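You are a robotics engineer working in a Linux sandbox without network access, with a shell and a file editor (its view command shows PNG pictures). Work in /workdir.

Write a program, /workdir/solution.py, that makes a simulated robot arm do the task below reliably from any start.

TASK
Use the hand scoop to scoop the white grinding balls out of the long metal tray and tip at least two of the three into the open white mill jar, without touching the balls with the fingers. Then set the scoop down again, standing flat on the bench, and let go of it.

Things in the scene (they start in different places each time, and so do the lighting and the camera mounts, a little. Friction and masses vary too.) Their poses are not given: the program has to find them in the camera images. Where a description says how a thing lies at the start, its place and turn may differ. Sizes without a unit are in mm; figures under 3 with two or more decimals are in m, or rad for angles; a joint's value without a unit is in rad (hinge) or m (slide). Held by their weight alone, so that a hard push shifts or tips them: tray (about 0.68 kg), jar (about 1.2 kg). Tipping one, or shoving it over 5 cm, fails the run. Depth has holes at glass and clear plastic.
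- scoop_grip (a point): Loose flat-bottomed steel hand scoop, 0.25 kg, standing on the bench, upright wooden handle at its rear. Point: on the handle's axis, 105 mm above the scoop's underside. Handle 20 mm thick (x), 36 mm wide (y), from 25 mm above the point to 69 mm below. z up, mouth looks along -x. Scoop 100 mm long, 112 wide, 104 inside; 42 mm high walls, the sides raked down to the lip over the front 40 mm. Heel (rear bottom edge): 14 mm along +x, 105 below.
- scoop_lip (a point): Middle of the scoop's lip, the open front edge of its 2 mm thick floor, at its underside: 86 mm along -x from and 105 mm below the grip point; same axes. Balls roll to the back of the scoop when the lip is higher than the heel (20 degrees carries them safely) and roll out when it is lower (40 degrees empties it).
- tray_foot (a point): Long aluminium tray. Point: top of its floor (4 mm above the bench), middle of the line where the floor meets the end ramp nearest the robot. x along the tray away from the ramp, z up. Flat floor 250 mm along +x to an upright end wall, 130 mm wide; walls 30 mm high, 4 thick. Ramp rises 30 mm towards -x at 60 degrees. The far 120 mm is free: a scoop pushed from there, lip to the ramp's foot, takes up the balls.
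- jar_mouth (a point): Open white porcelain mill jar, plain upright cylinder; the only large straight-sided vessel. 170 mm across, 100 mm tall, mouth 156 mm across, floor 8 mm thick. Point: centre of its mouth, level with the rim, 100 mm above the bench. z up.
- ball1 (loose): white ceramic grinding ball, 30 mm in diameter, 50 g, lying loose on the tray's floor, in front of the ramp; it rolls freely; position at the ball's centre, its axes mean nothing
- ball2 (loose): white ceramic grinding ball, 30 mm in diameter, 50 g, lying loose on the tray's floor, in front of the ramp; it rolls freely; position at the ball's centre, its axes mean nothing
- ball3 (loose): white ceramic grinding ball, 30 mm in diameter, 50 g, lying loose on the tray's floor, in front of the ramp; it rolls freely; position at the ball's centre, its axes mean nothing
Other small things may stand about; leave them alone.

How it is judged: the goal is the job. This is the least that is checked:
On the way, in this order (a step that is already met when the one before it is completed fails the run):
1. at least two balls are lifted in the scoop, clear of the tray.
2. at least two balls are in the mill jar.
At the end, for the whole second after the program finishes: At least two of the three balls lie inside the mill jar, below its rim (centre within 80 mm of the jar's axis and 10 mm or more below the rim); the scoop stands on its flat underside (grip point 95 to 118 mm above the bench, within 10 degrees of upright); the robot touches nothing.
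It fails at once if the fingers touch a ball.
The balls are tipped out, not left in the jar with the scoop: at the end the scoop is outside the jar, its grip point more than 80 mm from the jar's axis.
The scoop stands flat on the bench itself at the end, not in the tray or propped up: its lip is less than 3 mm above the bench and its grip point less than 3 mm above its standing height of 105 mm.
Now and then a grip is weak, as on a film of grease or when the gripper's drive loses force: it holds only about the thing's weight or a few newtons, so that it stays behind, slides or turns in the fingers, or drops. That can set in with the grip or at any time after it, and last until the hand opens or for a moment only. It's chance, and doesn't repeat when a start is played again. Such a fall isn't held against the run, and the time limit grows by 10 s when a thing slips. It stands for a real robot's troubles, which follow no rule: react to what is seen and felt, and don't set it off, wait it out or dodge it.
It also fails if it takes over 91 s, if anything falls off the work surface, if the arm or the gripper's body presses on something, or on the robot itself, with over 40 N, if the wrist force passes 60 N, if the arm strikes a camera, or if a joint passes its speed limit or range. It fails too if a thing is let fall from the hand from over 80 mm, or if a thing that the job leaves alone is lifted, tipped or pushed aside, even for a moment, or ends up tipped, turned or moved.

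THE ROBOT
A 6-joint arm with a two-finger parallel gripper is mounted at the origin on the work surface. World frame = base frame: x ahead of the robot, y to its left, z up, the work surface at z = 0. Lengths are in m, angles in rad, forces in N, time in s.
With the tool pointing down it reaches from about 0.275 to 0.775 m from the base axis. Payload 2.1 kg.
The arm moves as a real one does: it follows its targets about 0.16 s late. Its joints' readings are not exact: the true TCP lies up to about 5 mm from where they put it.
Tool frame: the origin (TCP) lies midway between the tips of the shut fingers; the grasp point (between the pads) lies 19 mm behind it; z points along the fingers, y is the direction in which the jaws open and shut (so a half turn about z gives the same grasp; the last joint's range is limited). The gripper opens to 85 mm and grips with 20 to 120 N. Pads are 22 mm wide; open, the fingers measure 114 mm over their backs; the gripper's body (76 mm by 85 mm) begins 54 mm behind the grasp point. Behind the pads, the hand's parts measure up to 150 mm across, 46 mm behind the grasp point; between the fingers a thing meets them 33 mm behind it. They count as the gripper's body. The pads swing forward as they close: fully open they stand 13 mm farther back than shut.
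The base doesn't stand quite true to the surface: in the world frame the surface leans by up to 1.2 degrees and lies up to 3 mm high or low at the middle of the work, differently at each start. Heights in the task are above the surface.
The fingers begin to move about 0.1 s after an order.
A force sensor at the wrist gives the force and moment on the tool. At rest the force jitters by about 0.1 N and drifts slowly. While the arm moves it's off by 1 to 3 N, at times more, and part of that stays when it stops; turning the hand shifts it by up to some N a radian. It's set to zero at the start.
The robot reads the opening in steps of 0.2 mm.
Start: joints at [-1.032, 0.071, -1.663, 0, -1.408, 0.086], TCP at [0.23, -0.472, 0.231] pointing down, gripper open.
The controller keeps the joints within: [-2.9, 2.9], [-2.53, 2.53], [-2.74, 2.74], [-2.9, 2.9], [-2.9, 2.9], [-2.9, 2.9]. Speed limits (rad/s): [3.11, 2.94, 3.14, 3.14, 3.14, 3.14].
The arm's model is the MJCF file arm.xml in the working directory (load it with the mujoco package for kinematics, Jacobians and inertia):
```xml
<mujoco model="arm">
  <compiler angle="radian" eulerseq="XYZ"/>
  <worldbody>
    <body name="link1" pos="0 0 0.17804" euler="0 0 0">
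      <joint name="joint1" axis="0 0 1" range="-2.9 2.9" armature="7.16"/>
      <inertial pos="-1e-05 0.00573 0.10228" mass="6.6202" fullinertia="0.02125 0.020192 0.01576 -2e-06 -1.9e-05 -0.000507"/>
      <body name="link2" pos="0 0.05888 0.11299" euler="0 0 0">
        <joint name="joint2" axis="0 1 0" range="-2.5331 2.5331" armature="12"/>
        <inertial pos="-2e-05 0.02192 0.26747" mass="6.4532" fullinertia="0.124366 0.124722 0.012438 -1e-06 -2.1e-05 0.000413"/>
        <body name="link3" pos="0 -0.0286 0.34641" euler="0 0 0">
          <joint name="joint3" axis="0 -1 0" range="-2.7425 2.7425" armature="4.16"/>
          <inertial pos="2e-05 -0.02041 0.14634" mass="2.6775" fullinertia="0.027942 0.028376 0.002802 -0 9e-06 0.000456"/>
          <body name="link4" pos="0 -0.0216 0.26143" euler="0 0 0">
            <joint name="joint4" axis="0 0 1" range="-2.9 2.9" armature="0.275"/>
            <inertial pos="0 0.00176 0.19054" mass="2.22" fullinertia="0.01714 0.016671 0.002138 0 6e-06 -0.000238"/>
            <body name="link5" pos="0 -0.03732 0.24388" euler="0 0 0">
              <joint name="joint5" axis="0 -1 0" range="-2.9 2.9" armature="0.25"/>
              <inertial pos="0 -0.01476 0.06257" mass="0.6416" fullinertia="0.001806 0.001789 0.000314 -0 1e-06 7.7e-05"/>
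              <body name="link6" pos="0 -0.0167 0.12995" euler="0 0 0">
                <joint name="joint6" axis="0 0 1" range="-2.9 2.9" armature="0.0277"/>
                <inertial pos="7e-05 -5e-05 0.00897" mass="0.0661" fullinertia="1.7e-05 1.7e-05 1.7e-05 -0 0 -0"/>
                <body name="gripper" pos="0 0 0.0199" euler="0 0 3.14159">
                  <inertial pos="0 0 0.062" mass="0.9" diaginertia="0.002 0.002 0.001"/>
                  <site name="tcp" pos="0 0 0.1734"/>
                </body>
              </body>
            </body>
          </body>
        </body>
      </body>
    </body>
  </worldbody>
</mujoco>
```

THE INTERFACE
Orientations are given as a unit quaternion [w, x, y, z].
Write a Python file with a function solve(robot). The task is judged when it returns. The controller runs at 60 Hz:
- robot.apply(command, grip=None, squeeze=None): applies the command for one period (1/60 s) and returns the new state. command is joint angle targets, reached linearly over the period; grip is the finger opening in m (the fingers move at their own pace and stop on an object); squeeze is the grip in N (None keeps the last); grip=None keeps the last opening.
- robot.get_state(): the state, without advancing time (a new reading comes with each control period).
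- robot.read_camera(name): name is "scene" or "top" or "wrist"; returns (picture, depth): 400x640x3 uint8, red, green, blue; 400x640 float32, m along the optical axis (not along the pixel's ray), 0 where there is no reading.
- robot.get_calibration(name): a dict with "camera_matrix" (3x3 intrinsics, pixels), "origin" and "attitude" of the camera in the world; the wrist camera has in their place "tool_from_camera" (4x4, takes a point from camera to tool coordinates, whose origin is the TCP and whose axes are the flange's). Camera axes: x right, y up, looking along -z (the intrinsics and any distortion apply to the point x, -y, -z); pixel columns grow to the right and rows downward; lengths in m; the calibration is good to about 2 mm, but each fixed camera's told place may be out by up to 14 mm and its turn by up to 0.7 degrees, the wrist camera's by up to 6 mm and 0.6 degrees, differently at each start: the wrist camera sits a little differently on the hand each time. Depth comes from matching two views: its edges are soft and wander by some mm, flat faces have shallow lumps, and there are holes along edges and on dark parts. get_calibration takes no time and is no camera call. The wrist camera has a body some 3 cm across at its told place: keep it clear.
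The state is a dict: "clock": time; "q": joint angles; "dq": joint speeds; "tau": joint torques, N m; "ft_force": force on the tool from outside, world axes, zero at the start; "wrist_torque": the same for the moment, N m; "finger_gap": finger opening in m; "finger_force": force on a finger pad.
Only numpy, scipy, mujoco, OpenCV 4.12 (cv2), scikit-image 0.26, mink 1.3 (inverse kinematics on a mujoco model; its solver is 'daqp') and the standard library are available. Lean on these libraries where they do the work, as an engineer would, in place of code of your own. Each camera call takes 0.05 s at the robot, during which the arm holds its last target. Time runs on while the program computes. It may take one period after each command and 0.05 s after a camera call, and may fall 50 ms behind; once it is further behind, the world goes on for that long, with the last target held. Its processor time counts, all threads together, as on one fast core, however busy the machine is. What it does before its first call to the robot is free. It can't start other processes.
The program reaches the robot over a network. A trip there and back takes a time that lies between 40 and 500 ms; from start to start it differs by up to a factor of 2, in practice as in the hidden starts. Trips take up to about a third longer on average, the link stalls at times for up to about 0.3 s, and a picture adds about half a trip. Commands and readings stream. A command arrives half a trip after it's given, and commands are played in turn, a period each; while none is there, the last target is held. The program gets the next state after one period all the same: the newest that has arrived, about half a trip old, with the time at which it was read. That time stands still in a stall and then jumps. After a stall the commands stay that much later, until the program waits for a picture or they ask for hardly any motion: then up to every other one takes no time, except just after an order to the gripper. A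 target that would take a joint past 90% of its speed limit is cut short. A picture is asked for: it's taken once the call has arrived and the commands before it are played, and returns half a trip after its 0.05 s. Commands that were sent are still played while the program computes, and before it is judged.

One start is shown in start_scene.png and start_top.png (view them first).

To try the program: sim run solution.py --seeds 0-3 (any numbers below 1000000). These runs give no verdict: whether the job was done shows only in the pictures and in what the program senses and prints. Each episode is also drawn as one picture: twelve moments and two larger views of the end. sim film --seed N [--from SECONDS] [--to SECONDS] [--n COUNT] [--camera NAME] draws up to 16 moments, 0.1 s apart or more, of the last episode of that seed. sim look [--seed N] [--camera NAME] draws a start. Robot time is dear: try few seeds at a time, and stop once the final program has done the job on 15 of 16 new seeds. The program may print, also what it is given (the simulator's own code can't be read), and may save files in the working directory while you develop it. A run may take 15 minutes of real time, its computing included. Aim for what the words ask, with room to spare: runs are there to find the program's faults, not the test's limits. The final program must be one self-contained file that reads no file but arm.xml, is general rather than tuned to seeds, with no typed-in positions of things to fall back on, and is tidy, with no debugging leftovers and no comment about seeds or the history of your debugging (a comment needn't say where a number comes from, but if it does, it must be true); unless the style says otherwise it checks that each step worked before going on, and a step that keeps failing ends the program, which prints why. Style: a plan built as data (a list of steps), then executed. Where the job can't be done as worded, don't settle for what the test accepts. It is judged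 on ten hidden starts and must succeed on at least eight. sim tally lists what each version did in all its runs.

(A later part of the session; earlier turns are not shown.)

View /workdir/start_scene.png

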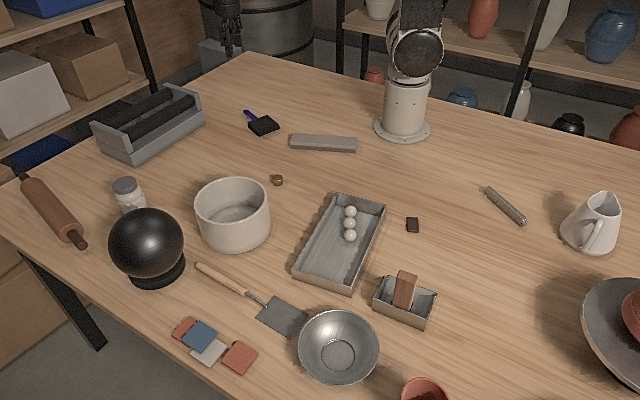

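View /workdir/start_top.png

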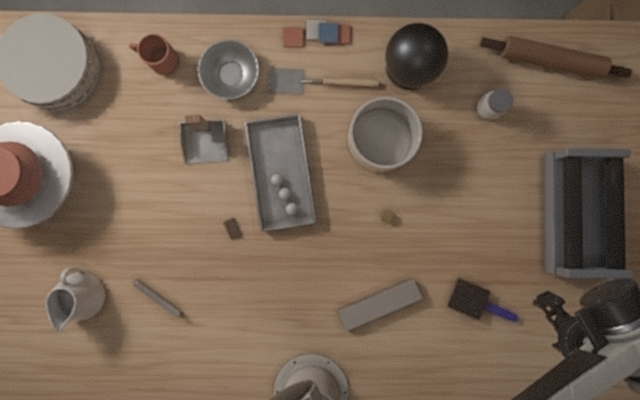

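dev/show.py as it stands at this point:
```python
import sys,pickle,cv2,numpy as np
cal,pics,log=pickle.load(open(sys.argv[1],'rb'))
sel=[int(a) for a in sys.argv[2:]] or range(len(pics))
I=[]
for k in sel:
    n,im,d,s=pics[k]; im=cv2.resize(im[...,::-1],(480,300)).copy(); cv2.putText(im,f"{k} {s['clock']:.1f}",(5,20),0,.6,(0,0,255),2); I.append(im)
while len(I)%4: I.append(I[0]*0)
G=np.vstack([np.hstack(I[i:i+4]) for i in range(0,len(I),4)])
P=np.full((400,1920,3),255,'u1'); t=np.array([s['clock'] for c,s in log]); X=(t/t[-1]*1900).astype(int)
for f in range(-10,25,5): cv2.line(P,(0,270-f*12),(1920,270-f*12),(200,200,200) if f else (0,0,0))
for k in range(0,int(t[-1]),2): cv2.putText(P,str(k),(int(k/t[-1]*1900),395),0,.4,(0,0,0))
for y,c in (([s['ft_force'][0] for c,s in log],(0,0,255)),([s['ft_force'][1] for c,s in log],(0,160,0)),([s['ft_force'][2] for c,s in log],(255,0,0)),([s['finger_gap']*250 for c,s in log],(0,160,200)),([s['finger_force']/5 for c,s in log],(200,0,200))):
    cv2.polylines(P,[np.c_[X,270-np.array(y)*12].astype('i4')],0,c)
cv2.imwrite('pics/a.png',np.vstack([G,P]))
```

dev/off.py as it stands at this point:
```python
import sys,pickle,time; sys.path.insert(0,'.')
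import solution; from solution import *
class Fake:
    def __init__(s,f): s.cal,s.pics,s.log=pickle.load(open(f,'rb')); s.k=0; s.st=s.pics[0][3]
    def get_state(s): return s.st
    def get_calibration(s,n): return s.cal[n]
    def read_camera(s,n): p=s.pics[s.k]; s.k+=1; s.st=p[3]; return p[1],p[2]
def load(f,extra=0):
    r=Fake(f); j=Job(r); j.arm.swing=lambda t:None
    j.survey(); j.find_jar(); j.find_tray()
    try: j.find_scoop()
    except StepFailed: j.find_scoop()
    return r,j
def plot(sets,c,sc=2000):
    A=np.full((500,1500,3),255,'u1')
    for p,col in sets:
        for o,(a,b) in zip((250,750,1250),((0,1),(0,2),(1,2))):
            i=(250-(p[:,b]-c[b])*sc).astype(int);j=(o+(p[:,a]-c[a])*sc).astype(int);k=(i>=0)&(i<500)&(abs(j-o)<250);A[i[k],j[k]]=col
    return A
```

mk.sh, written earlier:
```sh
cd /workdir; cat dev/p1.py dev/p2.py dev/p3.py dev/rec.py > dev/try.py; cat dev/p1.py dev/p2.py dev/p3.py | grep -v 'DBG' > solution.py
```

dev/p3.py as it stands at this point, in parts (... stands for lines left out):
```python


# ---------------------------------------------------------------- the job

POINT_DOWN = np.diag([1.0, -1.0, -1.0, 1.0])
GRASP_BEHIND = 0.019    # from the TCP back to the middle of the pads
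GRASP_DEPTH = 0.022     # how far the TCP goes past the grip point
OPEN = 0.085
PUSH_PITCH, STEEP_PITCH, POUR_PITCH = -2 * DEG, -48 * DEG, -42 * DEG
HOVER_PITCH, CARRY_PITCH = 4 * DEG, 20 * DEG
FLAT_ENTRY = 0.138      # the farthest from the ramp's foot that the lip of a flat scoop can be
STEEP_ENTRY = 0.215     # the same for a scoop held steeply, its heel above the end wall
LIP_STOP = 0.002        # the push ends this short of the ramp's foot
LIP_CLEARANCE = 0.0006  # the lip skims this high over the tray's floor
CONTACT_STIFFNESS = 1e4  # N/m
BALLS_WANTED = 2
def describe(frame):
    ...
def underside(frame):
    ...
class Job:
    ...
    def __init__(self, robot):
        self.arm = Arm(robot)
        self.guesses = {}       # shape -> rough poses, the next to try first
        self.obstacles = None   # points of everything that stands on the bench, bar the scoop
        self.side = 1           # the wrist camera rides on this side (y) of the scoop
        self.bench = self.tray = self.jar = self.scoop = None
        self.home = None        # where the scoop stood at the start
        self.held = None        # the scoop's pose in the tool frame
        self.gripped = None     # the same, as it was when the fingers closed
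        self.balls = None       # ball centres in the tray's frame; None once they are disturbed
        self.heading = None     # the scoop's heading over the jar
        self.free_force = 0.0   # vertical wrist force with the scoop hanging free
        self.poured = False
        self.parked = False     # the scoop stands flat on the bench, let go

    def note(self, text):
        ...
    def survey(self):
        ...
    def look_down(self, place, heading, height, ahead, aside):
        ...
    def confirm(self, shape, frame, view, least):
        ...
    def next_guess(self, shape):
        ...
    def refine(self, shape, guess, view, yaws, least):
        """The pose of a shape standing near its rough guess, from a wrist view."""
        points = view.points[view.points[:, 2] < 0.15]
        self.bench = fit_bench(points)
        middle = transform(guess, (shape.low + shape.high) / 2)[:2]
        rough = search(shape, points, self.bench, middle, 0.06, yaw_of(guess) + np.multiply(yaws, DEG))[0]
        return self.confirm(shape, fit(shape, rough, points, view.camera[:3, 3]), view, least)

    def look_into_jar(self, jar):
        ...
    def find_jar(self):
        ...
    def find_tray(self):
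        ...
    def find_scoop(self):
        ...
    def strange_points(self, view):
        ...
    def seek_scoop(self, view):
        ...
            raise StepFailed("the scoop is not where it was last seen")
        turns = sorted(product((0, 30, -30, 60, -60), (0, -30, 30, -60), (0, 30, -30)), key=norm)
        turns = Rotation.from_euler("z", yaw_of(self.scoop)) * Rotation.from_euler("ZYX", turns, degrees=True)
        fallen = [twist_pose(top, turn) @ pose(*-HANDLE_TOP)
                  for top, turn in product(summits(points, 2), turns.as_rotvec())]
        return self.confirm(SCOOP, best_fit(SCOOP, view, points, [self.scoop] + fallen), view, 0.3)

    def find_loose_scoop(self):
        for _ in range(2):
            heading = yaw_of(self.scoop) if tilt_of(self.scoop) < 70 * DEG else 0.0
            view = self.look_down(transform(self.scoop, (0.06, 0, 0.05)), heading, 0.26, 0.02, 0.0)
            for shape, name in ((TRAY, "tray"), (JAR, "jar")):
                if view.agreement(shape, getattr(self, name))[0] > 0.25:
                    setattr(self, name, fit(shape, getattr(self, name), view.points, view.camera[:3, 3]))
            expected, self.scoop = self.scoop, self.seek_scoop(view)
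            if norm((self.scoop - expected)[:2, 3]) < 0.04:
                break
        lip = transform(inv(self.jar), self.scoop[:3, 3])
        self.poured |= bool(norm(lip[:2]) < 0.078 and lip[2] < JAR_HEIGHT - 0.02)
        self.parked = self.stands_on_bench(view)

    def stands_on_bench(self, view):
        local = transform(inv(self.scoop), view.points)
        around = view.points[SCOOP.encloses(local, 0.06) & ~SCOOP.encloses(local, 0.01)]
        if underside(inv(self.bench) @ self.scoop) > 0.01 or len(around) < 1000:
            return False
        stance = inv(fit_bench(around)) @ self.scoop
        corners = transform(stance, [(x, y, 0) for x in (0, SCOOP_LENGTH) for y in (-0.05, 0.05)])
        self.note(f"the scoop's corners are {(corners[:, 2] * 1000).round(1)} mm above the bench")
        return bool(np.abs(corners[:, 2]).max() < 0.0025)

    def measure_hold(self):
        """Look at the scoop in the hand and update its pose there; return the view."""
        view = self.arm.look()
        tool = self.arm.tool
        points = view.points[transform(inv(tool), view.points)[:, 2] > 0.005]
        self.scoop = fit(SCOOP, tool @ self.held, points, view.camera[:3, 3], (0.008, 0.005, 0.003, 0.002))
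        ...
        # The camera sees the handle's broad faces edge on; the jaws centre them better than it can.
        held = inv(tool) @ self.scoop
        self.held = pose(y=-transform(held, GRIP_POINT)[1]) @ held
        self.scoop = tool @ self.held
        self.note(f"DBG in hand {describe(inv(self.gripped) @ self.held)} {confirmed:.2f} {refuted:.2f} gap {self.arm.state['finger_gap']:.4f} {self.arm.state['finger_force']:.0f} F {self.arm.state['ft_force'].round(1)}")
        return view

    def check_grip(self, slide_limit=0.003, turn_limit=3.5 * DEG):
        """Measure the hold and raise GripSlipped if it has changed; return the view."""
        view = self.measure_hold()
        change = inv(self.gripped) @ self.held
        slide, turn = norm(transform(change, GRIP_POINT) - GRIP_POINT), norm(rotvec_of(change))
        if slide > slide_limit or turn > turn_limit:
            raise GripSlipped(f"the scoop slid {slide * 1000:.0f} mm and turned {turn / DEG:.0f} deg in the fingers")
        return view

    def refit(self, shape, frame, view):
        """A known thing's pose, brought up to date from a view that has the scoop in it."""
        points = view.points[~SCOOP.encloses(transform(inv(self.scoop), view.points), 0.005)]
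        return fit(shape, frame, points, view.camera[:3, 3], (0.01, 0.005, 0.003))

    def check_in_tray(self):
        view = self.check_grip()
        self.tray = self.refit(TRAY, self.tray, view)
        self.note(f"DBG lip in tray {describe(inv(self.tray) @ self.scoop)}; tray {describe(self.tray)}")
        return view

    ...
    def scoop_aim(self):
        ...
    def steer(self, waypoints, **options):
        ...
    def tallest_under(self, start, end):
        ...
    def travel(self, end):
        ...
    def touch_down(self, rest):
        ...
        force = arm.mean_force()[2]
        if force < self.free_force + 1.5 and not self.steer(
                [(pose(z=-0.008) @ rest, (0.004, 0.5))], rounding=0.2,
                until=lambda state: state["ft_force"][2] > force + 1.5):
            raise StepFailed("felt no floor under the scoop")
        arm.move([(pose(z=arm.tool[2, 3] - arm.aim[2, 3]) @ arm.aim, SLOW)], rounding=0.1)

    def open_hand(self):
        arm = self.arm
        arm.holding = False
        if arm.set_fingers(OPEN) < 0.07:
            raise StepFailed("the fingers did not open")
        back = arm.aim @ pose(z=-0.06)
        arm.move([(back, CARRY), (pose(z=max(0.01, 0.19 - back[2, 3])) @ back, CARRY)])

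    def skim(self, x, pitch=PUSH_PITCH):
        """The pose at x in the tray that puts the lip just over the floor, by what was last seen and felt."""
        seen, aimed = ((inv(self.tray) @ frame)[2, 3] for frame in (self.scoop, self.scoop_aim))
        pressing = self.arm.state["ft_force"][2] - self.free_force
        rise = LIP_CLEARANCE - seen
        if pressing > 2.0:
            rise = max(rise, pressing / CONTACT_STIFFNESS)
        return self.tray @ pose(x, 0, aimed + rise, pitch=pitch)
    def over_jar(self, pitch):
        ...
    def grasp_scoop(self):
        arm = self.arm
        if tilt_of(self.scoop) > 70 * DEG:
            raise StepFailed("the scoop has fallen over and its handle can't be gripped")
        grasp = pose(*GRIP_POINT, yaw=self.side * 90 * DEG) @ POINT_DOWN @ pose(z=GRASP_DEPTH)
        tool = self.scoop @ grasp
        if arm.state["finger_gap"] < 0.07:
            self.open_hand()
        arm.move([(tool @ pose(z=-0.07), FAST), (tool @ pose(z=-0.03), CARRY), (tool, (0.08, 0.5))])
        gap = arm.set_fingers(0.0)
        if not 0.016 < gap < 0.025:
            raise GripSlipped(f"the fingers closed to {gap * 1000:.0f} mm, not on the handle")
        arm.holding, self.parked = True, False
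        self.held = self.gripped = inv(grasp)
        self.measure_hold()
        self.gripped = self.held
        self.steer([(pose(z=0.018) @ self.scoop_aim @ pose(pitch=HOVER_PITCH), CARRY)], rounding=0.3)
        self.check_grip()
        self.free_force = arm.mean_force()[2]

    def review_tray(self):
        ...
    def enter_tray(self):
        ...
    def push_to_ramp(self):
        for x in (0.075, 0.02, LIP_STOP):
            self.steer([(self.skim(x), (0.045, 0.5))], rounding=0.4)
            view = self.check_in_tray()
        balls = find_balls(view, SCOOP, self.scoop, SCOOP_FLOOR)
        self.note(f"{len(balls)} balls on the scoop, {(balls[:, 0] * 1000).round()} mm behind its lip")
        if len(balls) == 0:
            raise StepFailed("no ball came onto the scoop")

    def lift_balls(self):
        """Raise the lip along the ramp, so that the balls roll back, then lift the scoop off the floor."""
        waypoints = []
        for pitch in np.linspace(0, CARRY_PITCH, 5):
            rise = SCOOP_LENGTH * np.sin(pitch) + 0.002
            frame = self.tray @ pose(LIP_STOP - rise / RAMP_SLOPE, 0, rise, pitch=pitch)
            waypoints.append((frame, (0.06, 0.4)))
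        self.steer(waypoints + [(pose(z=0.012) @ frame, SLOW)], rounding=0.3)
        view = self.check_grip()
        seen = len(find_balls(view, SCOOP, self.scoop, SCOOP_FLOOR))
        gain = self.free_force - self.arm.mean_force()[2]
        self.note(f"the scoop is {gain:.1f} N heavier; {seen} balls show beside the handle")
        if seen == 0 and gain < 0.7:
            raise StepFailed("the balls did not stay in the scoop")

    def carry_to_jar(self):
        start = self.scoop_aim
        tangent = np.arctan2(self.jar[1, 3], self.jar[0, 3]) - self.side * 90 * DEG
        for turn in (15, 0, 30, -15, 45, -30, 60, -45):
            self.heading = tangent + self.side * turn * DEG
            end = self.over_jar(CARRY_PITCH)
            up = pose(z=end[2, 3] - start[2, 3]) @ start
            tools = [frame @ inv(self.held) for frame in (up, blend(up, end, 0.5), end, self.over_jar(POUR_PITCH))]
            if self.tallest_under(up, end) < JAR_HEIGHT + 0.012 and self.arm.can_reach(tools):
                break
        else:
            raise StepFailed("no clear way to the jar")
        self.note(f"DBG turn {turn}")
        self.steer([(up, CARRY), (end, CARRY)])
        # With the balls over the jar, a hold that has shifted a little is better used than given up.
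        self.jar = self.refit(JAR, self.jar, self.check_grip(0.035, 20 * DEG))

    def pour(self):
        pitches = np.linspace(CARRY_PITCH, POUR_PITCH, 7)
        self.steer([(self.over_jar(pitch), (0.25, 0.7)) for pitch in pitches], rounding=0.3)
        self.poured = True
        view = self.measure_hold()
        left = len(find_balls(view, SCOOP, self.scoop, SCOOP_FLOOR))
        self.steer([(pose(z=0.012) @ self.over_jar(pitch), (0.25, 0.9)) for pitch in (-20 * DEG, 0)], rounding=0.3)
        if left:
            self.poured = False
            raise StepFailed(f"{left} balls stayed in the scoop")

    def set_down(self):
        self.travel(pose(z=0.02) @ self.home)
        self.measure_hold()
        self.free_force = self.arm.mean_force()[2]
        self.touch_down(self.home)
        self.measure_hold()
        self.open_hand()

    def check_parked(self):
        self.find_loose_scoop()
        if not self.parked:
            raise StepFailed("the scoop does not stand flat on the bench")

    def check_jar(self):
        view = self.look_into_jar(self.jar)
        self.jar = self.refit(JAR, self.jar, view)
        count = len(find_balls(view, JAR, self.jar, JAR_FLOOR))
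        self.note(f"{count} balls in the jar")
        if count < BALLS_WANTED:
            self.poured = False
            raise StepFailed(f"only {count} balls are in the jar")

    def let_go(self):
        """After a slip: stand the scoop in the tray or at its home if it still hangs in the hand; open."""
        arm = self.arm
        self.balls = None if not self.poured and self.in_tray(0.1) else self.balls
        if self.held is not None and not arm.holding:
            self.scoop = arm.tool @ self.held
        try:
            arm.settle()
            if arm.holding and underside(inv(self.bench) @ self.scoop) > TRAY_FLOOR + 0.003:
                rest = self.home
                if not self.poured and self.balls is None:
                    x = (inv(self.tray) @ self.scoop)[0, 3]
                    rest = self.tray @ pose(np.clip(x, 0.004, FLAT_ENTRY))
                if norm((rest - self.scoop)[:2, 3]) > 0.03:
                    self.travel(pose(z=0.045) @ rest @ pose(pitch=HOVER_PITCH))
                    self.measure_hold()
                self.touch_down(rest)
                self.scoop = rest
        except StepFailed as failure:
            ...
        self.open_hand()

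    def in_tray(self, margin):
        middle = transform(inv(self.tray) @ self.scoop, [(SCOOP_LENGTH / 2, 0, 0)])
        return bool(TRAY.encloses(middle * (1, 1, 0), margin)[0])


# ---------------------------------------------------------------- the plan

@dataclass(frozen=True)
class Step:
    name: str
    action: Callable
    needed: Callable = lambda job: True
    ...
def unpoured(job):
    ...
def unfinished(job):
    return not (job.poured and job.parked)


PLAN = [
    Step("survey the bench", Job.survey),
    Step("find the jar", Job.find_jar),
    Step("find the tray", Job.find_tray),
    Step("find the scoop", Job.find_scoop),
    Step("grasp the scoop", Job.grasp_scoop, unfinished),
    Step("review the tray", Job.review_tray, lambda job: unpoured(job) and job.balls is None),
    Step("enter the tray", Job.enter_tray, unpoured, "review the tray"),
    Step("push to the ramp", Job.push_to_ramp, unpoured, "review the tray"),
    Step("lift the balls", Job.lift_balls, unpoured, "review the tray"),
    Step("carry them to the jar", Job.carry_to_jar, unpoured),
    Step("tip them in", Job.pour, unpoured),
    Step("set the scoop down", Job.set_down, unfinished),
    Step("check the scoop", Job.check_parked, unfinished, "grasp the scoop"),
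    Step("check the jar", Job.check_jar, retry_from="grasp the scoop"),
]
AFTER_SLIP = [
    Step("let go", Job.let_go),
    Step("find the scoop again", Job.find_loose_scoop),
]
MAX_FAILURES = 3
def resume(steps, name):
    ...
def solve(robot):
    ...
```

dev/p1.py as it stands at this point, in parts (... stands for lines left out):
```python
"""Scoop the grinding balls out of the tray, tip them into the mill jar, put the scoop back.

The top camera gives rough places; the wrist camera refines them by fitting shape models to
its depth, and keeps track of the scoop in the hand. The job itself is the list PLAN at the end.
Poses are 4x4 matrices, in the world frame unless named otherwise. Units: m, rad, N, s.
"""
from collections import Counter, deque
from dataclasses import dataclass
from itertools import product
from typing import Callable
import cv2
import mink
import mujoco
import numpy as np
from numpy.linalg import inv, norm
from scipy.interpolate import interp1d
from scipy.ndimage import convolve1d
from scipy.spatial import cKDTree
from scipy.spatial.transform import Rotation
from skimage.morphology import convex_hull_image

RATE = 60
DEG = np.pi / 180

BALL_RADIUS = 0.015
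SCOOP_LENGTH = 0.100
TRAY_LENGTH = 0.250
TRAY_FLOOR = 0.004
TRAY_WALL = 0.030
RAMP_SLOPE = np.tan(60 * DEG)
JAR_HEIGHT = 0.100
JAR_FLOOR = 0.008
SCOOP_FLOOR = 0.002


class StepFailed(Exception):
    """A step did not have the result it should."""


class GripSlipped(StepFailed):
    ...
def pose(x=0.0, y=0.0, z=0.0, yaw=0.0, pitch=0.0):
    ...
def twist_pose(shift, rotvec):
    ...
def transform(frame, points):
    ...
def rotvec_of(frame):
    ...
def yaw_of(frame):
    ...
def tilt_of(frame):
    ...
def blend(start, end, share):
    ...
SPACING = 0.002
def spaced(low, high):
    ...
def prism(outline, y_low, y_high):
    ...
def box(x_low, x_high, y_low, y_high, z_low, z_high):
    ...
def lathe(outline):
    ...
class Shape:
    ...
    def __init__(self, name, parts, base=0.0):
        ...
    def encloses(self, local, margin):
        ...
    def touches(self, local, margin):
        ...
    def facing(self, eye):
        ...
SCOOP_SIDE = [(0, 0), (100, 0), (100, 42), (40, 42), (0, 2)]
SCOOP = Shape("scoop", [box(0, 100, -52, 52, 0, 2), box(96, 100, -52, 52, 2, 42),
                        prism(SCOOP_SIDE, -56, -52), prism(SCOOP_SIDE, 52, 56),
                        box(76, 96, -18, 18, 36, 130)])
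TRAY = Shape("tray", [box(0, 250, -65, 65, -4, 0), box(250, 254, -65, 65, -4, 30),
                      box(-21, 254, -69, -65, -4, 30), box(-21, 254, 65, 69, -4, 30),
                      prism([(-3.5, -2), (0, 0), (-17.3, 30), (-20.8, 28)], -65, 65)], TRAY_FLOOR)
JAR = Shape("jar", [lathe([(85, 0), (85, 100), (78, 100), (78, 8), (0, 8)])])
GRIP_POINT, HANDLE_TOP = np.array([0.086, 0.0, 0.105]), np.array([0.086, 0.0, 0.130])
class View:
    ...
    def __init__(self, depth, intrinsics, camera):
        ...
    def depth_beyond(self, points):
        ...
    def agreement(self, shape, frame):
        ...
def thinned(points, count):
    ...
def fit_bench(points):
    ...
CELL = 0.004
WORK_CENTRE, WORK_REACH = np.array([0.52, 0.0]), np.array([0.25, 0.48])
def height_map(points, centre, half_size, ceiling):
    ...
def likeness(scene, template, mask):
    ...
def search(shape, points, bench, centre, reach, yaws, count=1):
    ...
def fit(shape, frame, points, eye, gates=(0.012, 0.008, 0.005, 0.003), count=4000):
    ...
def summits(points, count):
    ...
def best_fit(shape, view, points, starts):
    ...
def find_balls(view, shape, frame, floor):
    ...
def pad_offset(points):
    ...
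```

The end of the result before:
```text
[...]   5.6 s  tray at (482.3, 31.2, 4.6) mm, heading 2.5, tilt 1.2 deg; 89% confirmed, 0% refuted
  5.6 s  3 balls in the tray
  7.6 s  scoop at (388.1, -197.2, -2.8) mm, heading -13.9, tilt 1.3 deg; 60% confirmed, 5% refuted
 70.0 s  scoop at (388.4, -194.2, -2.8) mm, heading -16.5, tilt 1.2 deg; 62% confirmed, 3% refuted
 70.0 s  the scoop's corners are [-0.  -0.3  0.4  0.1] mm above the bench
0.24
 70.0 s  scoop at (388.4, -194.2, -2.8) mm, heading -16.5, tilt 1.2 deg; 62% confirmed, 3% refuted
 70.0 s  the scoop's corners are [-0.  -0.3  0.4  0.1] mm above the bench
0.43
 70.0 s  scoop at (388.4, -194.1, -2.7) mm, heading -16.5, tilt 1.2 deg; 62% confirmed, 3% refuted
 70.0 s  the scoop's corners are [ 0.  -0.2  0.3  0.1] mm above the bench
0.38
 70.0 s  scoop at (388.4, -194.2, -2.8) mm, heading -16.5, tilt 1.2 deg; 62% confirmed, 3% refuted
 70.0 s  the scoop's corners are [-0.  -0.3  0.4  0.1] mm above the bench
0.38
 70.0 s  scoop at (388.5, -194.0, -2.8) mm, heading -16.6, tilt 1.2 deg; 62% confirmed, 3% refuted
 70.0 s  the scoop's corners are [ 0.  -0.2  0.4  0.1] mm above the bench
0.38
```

```bash
cd /workdir && python - <<'E'
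s=open('dev/p3.py').read()
def rep(a,b):
    global s
    assert s.count(a)==1,(s.count(a),a); s=s.replace(a,b)
def span(a,b,new):
    global s
    i=s.index(a); j=s.index(b,i); s=s[:i]+new+s[j:]
rep("OPEN = 0.085\n","OPEN, AJAR = 0.085, 0.044   # finger openings: out of the camera's view; just clear of the handle\nWEAK_GRIP = 20.0\n")
rep("""        self.held = None        #""","""        self.rest = None        # the nearest place to stand it if the grip fails
        self.held = None        #""")
rep("        self.poured = False\n        self.parked","        self.in_jar = 0         # balls last counted in the jar\n        self.poured = False\n        self.parked")
rep("""        return self.confirm(shape, fit(shape, rough, points, view.camera[:3, 3]), view, least)""",
"""        frame = fit(shape, rough, points, view.camera[:3, 3], (0.012, 0.008, 0.008, 0.005, 0.005, 0.003))
        return self.confirm(shape, frame, view, least)""")
span("    def find_loose_scoop(","    def stands_on_bench(",'''    def find_loose_scoop(self):
        """Look for the scoop about where it was last seen, from other places if need be."""
        for height, ahead, aside in ((0.25, 0.03, 0.0), (0.30, 0.06, 0.05), (0.33, -0.04, -0.03)):
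            place = transform(self.scoop, (0.06, 0, 0.05))
            view = self.look_down(place, yaw_of(self.scoop), height, ahead, aside)
            try:
                self.scoop = self.seek_scoop(view)
                break
            except StepFailed as failure:
                self.note(str(failure))
        else:
            raise StepFailed("the scoop can't be found upright or leaning")
        self.parked = self.stands_on_bench(view)
        if not self.poured and view.agreement(JAR, self.jar)[0] > 0.2:
            self.count_in_jar(view)
            lip = transform(inv(self.jar), self.scoop[:3, 3])
            emptied_into_jar = norm(lip[:2]) < JAR_MOUTH and lip[2] < JAR_HEIGHT - 0.02
            self.poured = self.in_jar >= BALLS_WANTED or emptied_into_jar

    def count_in_jar(self, view):
        self.jar = self.refit(JAR, self.jar, view)
        self.in_jar = len(find_balls(view, JAR, self.jar, JAR_FLOOR))
        self.note(f"{self.in_jar} balls seen in the jar")

''')
span("    def check_grip(","    def refit(",'''    def check_grip(self, slide_limit=0.004, turn_limit=3.5 * DEG, least_force=WEAK_GRIP):
        """Measure the hold and raise GripSlipped if it has changed or gone weak; return the view."""
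        view = self.measure_hold()
        change = inv(self.gripped) @ self.held
        slide, turn = norm(transform(change, GRIP_POINT) - GRIP_POINT), norm(rotvec_of(change))
        if slide > slide_limit or turn > turn_limit:
            raise GripSlipped(f"the scoop slid {slide * 1000:.0f} mm and turned {turn / DEG:.0f} deg in the fingers")
        if self.arm.state["finger_force"] < least_force:
            raise GripSlipped(f"the fingers press with only {self.arm.state['finger_force']:.0f} N")
        return view

''')
rep("""        view = self.check_grip()
        self.tray = self.refit(TRAY, self.tray, view)
""","""        x = (inv(self.tray) @ self.scoop_aim)[0, 3]
        self.rest = self.tray @ pose(np.clip(x, 2 * LIP_STOP, FLAT_ENTRY))
        view = self.check_grip()
        self.tray = self.refit(TRAY, self.tray, view)
""")
span("    def open_hand(","    def skim(",'''    def open_hand(self):
        """Let go, draw the fingers back along the handle and rise."""
        arm = self.arm
        arm.holding = False
        if arm.set_fingers(AJAR) < AJAR - 0.005:
            raise StepFailed("the fingers did not open")
        back = arm.aim @ pose(z=-0.065)
        arm.move([(back, CARRY), (pose(z=max(0.005, 0.17 - back[2, 3])) @ back, CARRY)], rounding=0.3)
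        arm.tick(grip=OPEN)

''')
span("        if arm.state[\"finger_gap\"] < 0.07:","        gap = arm.set_fingers(0.0)",'''        self.rest = self.scoop
        arm.tick(grip=AJAR)
        try:
            arm.move([(tool @ pose(z=-0.075), FAST), (tool @ pose(z=-0.05), CARRY), (tool, (0.08, 0.5))])
        except StepFailed as failure:
            raise GripSlipped(f"the hand did not get to the handle: {failure}") from failure
''')
rep("""        if len(balls) == 0:
            raise StepFailed("no ball came onto the scoop")""","""        if len(balls) + self.in_jar < BALLS_WANTED:
            raise StepFailed("too few balls came onto the scoop")""")
rep("self.check_grip(0.035, 20 * DEG)","self.check_grip(0.035, 20 * DEG, least_force=0.0)")
rep("""        self.poured = True
        view = self.measure_hold()""","""        self.poured, self.rest = True, self.home
        view = self.measure_hold()""")
span("    def check_jar(","# ---------------------------------------------------------------- the plan",'''    def check_jar(self):
        self.count_in_jar(self.look_into_jar(self.jar))
        self.poured = self.in_jar >= BALLS_WANTED
        if not self.poured:
            raise StepFailed("too few balls are in the jar")

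    def let_go(self):
        """After a slip: stand the scoop down if it still hangs in the hand, and open the hand."""
        arm = self.arm
        try:
            if arm.holding and norm((self.scoop - self.rest)[:3, 3]) > 0.004:
                if norm((self.scoop - self.rest)[:2, 3]) > 0.03:
                    self.travel(pose(z=0.045) @ self.rest @ pose(pitch=HOVER_PITCH))
                    self.measure_hold()
                self.touch_down(self.rest)
        except StepFailed as failure:
            self.note(f"while standing the scoop down: {failure}")
        if self.held is not None:
            self.scoop = arm.tool @ self.held
        self.open_hand()


''')
rep("""        arm.holding = False
        if arm.set_fingers(AJAR)""","""        arm.holding, self.held = False, None
        if arm.set_fingers(AJAR)""")
rep("""    def set_down(self):
        self.travel(""","""    def set_down(self):
        self.rest = self.home
        self.travel(""")
rep("self.poured, self.rest = True, self.home","self.poured = True")
open('dev/p3.py','w').write(s)
s=open('dev/p1.py').read()
rep("JAR_FLOOR = 0.008\n","JAR_FLOOR = 0.008\nJAR_MOUTH = 0.078       # radius\n")
rep("TRAY_LENGTH = 0.250\n","")
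open('dev/p1.py','w').write(s)
E
cat > dev/inj.py <<'E'

_apply=_Rec.apply; _note=Job.note; _inj={'t':None,'n':0,'done':False}
def _n(self,text):
    if not text.startswith('DBG'): _note(self,text)
    if text==INJ[0] and not _inj['done']: _inj['t']=int(INJ[1]*60); _inj['done']=True
Job.note=_n
def _a(s,c,grip=None,squeeze=None):
    if _inj['t'] is not None:
        _inj['t']-=1
        if _inj['t']==0: print('INJECT'); grip=INJ[3]
        if _inj['t']==-int(INJ[2]*60): grip=0.0; _inj['t']=None
    return _apply(s,c,grip,squeeze)
_Rec.apply=_a
E
cat > dev/inject.sh <<'E'
# seed step delay duration opening
cd /workdir; (cat dev/try.py; echo "INJ=('$2',$3,$4,$5)"; cat dev/inj.py) > dev/try_$1.py; sim run dev/try_$1.py --seeds $1
E
sh dev/mk.sh; sh dev/inject.sh 6 "enter the tray" 1.0 0.4 0.026;  sh dev/inject.sh 7 "tip them in" 1.0 0.4 0.026
```

```text
seed 6: ran (65.16 s, 11.93 s of it while the program computed)
  peaks (forces smoothed over 0.04 s; joint_speed as a share of its limit): {'wrist_N': 49.03, 'joint_speed': 0.46}
  printed:
      0.0 s  survey the bench
      0.3 s  find the jar
      2.9 s  jar at (563.0, -158.0, 6.0) mm, heading -0.4, tilt 0.4 deg; 90% confirmed, 0% refuted
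      2.9 s  find the tray
      4.6 s  tray at (451.7, 93.7, 11.6) mm, heading 6.2, tilt 0.6 deg; 84% confirmed, 1% refuted
      4.6 s  3 balls in the tray
      4.6 s  find the scoop
      6.4 s  scoop at (458.5, 334.8, 8.9) mm, heading -23.8, tilt 0.5 deg; 70% confirmed, 2% refuted
      6.4 s  grasp the scoop
     10.2 s  enter the tray
    INJECT
     12.0 s  'enter the tray' failed: the scoop has left the fingers
     12.0 s  let go
     13.9 s  find the scoop again
     15.7 s  scoop at (607.9, 77.6, 24.7) mm, heading 72.5, tilt 18.3 deg; 53% confirmed, 15% refuted
     15.7 s  the scoop's corners are [ 2.2 31.2  3.3 32.3] mm above the bench
     15.7 s  grasp the scoop
     21.4 s  review the tray
     23.9 s  balls seen in the tray at [96.] mm from the ramp
     23.9 s  enter the tray
     26.7 s  'enter the tray' failed: something is under the scoop
     26.7 s  review the tray
     27.2 s  'review the tray' failed: ran into something (29 N)
     27.2 s  review the tray
     29.0 s  'review the tray' failed: the scoop slid 0 mm and turned 5 deg in the fingers
     29.0 s  let go
     30.6 s  while standing the scoop down: ran into something (26 N)
     32.3 s  find the scoop again
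     34.4 s  scoop at (576.3, -24.7, -16.8) mm, heading 90.9, tilt 3.7 deg; 18% confirmed, 9% refuted
     34.4 s  what the wrist camera sees does not match the scoop
     36.7 s  scoop at (478.8, 91.1, -2.3) mm, heading 6.9, tilt 5.1 deg; 18% confirmed, 7% refuted
     36.7 s  what the wrist camera sees does not match the scoop
     39.3 s  scoop at (482.8, 54.0, -10.0) mm, heading 8.3, tilt 3.7 deg; 19% confirmed, 9% refuted
     39.3 s  what the wrist camera sees does not match the scoop
     39.3 s  'find the scoop again' failed: the scoop can't be found upright or leaning
     39.3 s  find the scoop again
     41.9 s  scoop at (577.5, -24.2, -15.9) mm, heading 91.0, tilt 3.1 deg; 18% confirmed, 10% refuted
     41.9 s  what the wrist camera sees does not match the scoop
     44.0 s  scoop at (479.5, 119.9, 10.8) mm, heading 4.6, tilt 1.3 deg; 42% confirmed, 15% refuted
     44.0 s  the scoop's corners are [2.3 2.5 1.1 1.2] mm above the bench
     44.0 s  grasp the scoop
     47.7 s  'grasp the scoop' failed: the fingers closed to 1 mm, not on the handle
     47.7 s  let go
     49.5 s  find the scoop again
     50.9 s  scoop at (486.3, 119.7, -4.7) mm, heading 3.7, tilt 11.5 deg; 17% confirmed, 6% refuted
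     50.9 s  what the wrist camera sees does not match the scoop
     53.2 s  scoop at (487.4, 113.3, -8.7) mm, heading 4.1, tilt 9.4 deg; 17% confirmed, 7% refuted
     53.2 s  what the wrist camera sees does not match the scoop
     55.7 s  scoop at (487.5, 54.0, -15.4) mm, heading 9.9, tilt 6.4 deg; 12% confirmed, 11% refuted
     55.7 s  what the wrist camera sees does not match the scoop
     55.7 s  'find the scoop again' failed: the scoop can't be found upright or leaning
     55.7 s  find the scoop again
     58.2 s  scoop at (488.4, 90.0, -16.2) mm, heading 5.3, tilt 13.9 deg; 17% confirmed, 5% refuted
     58.2 s  what the wrist camera sees does not match the scoop
     60.3 s  scoop at (490.4, 82.9, -12.2) mm, heading 4.7, tilt 3.8 deg; 16% confirmed, 5% refuted
     60.3 s  what the wrist camera sees does not match the scoop
     62.8 s  scoop at (488.7, 51.6, -30.7) mm, heading 9.6, tilt 4.5 deg; 10% confirmed, 8% refuted
     62.8 s  what the wrist camera sees does not match the scoop
     62.8 s  'find the scoop again' failed: the scoop can't be found upright or leaning
    Giving up: 'find the scoop again' failed 3 times, lastly because the scoop can't be found upright or leaning.
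    dev/run006.pkl
seed 6 drawn, picture: /workdir/pics/film_16_6.png
1 run
seed 7: ran (47.73 s, 1.98 s of it while the program computed)
  peaks (forces smoothed over 0.04 s; joint_speed as a share of its limit): {'wrist_N': 8.58, 'joint_speed': 0.31}
  printed:
      0.0 s  survey the bench
      0.3 s  find the jar
      3.8 s  jar at (490.8, 328.7, 9.4) mm, heading 0.0, tilt 1.3 deg; 87% confirmed, 0% refuted
      3.8 s  find the tray
      5.5 s  tray at (447.4, 99.1, 9.0) mm, heading 7.1, tilt 1.1 deg; 84% confirmed, 1% refuted
      5.5 s  3 balls in the tray
      5.5 s  find the scoop
      7.7 s  scoop at (489.6, -332.9, -1.6) mm, heading 2.0, tilt 1.0 deg; 56% confirmed, 5% refuted
      7.7 s  grasp the scoop
     11.9 s  enter the tray
     17.7 s  push to the ramp
     23.8 s  3 balls on the scoop, [6. 6. 6.] mm behind its lip
     23.8 s  lift the balls
     26.3 s  the scoop is 1.6 N heavier; 1 balls show beside the handle
     26.3 s  carry them to the jar
     29.1 s  tip them in
    INJECT
     33.5 s  set the scoop down
     42.1 s  check the scoop
     43.6 s  scoop at (490.6, -332.9, -0.4) mm, heading 1.3, tilt 1.0 deg; 62% confirmed, 3% refuted
     43.6 s  the scoop's corners are [-0.1 -0.1  0.   0.1] mm above the bench
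     43.6 s  check the jar
     46.2 s  3 balls seen in the jar
     46.2 s  done
    dev/run007.pkl
seed 7 drawn, picture: /workdir/pics/film_17_7.png
1 run
```

```bash
cd /workdir && python dev/show.py dev/run006.pkl 7 8 9 10 11 12 13 14; sim film --seed 6 --from 11 --to 33 --n 16
```

View /workdir/pics/a.png

View /workdir/pics/film_16_6.png

```text
picture: /workdir/pics/part_0_6.png
```

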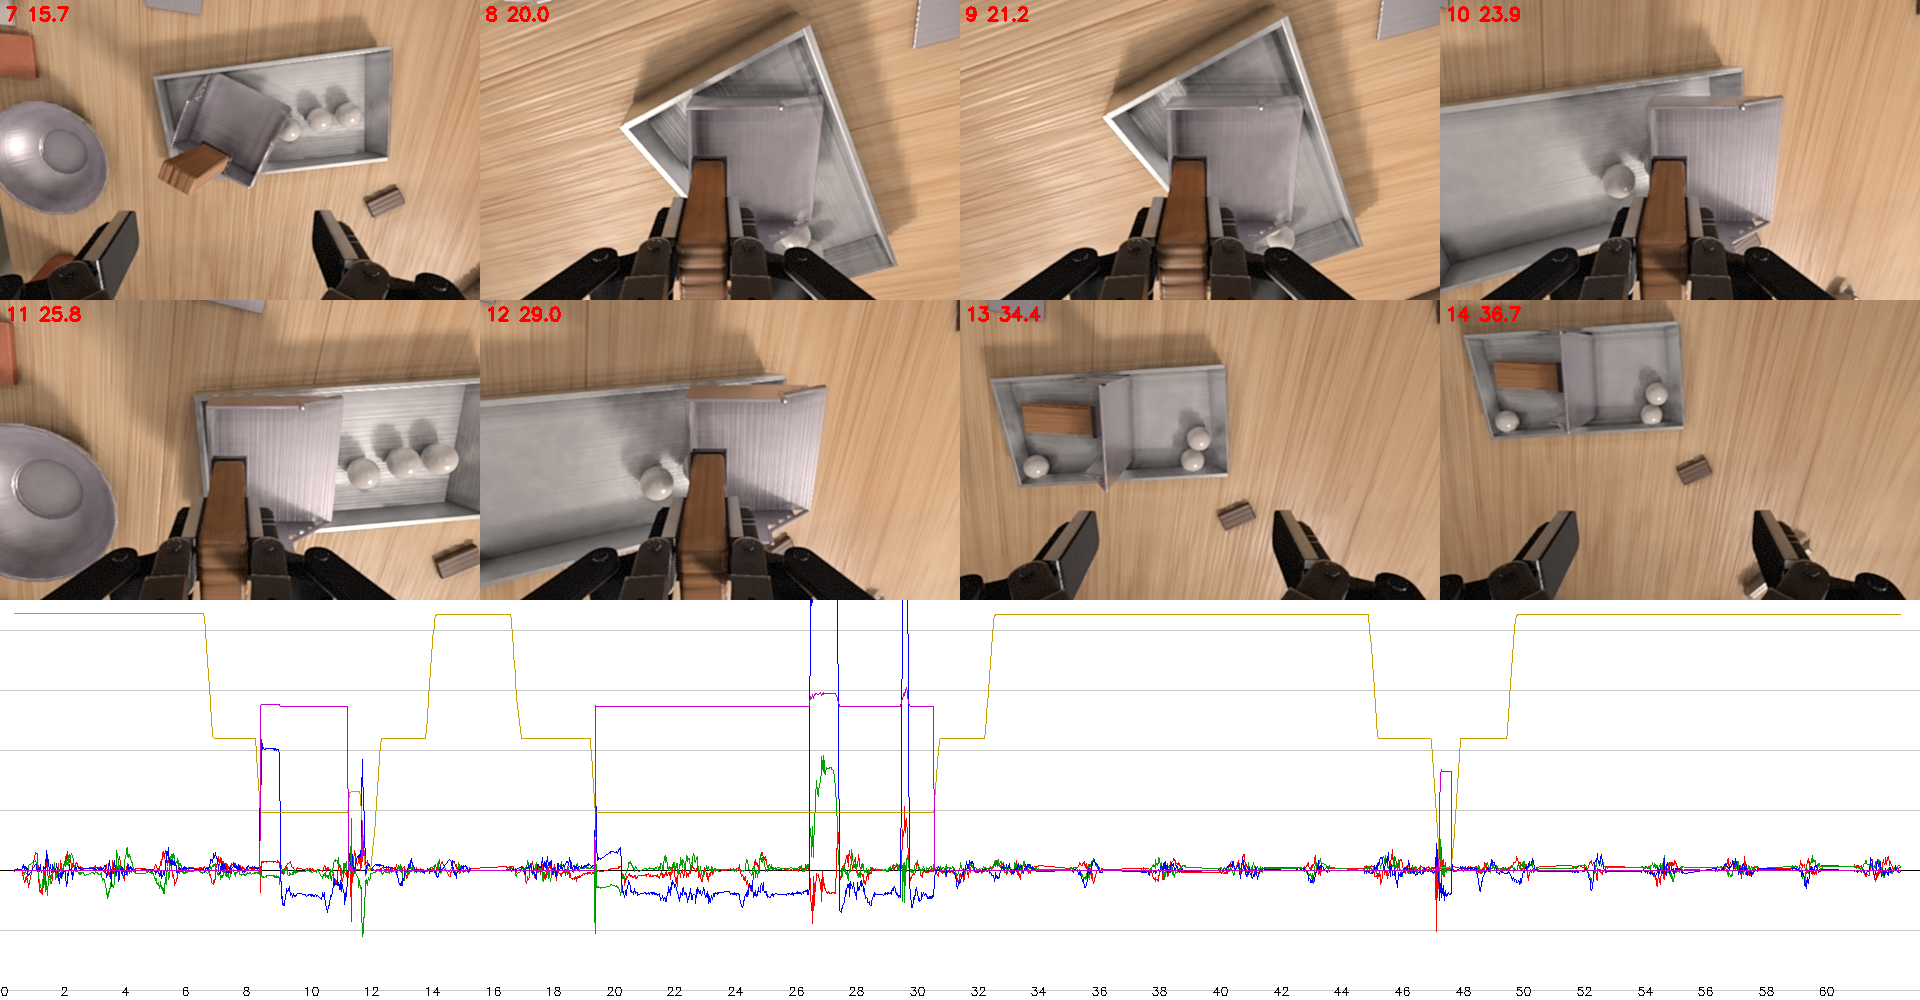

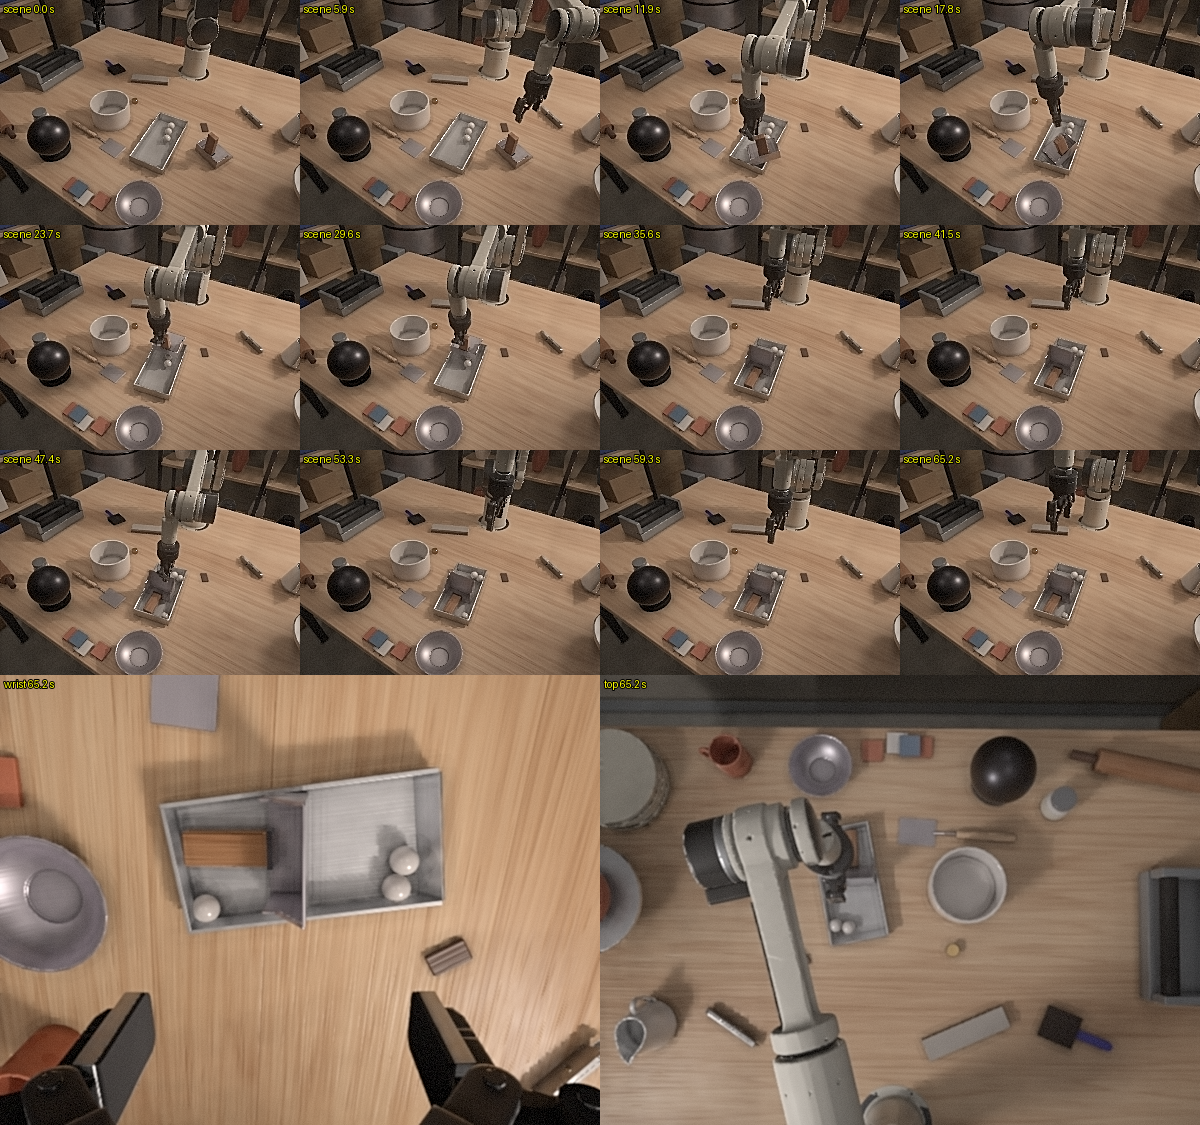

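```bash
cd /workdir && cat > dev/t4.py <<'E'
from off import *
r,j=load('dev/run006.pkl'); t0=j.tray
r.k=7; v=j.arm.look(); j.scoop=t0@pose(.13,.06,.05); j.scoop=j.seek_scoop(v)
print(v.agreement(TRAY,t0))
pts=v.points[~SCOOP.encloses(transform(inv(j.scoop),v.points),.005)]
for g in ((.01,.005,.003),(.03,.02,.012,.008,.005,.003)):
    f=fit(TRAY,t0,pts,v.camera[:3,3],g); print(describe(f),v.agreement(TRAY,f))
f=search(TRAY,pts[pts[:,2]<.15],j.bench,transform(t0,(.117,0,0))[:2],.06,yaw_of(t0)+np.arange(-20,21,2)*DEG)[0]; print(describe(f))
f=fit(TRAY,f,pts,v.camera[:3,3]); print(describe(f),v.agreement(TRAY,f))
for k in (10,11):
    r.k=k; v=j.arm.look(); print(v.agreement(TRAY,t0),v.agreement(TRAY,f))
r,j=load('dev/run007.pkl')
for k in range(7,14):
    r.k=k; v=j.arm.look(); print(np.round(v.agreement(TRAY,j.tray),3),np.round(v.agreement(TRAY,j.tray@pose(y=.006)),3),np.round(v.agreement(TRAY,j.tray@pose(y=-.006)),3))
E
python dev/t4.py
```

```text
  2.9 s  jar at (563.0, -158.0, 6.0) mm, heading -0.4, tilt 0.4 deg; 90% confirmed, 0% refuted
  4.6 s  tray at (451.7, 93.7, 11.6) mm, heading 6.2, tilt 0.6 deg; 84% confirmed, 1% refuted
  4.6 s  3 balls in the tray
  6.4 s  scoop at (458.5, 334.8, 8.9) mm, heading -23.8, tilt 0.5 deg; 70% confirmed, 2% refuted
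 15.7 s  scoop at (607.9, 77.6, 24.7) mm, heading 72.7, tilt 18.4 deg; 53% confirmed, 15% refuted
(np.float64(0.4109784021288446), np.float64(0.11708645336963922))
(452.7, 89.7, 11.4) mm, heading 8.0, tilt 0.5 deg (np.float64(0.4270685067145244), np.float64(0.11820038368710935))
(455.1, 80.6, 11.6) mm, heading 5.4, tilt 1.6 deg (np.float64(0.39863627754277414), np.float64(0.17595807816150008))
(450.2, 89.7, 11.7) mm, heading 12.2, tilt 0.6 deg
(452.6, 88.8, 11.3) mm, heading 11.9, tilt 0.5 deg (np.float64(0.5088805000309425), np.float64(0.02209295129649112))
(np.float64(0.3530540256203973), np.float64(0.1065660003713101)) (np.float64(0.48134166718237514), np.float64(0.004641376322792252))
(np.float64(0.30843492790395444), np.float64(0.09363203168512903)) (np.float64(0.41394888297543164), np.float64(0.005198341481527322))
  3.8 s  jar at (490.8, 328.7, 9.4) mm, heading 0.0, tilt 1.3 deg; 87% confirmed, 0% refuted
  5.5 s  tray at (447.4, 99.1, 9.0) mm, heading 7.1, tilt 1.1 deg; 84% confirmed, 1% refuted
  5.5 s  3 balls in the tray
  7.7 s  scoop at (489.6, -332.9, -1.6) mm, heading 2.0, tilt 1.0 deg; 56% confirmed, 5% refuted
[0.358 0.063] [0.292 0.137] [0.273 0.061]
[0.335 0.037] [0.276 0.081] [0.257 0.04 ]
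[0.418 0.029] [0.357 0.08 ] [0.341 0.041]
[0.655 0.003] [0.511 0.099] [0.491 0.079]
[0.639 0.005] [0.55  0.113] [0.528 0.086]
[0.606 0.008] [0.534 0.114] [0.511 0.094]
[0.444 0.008] [0.384 0.098] [0.368 0.085]
```

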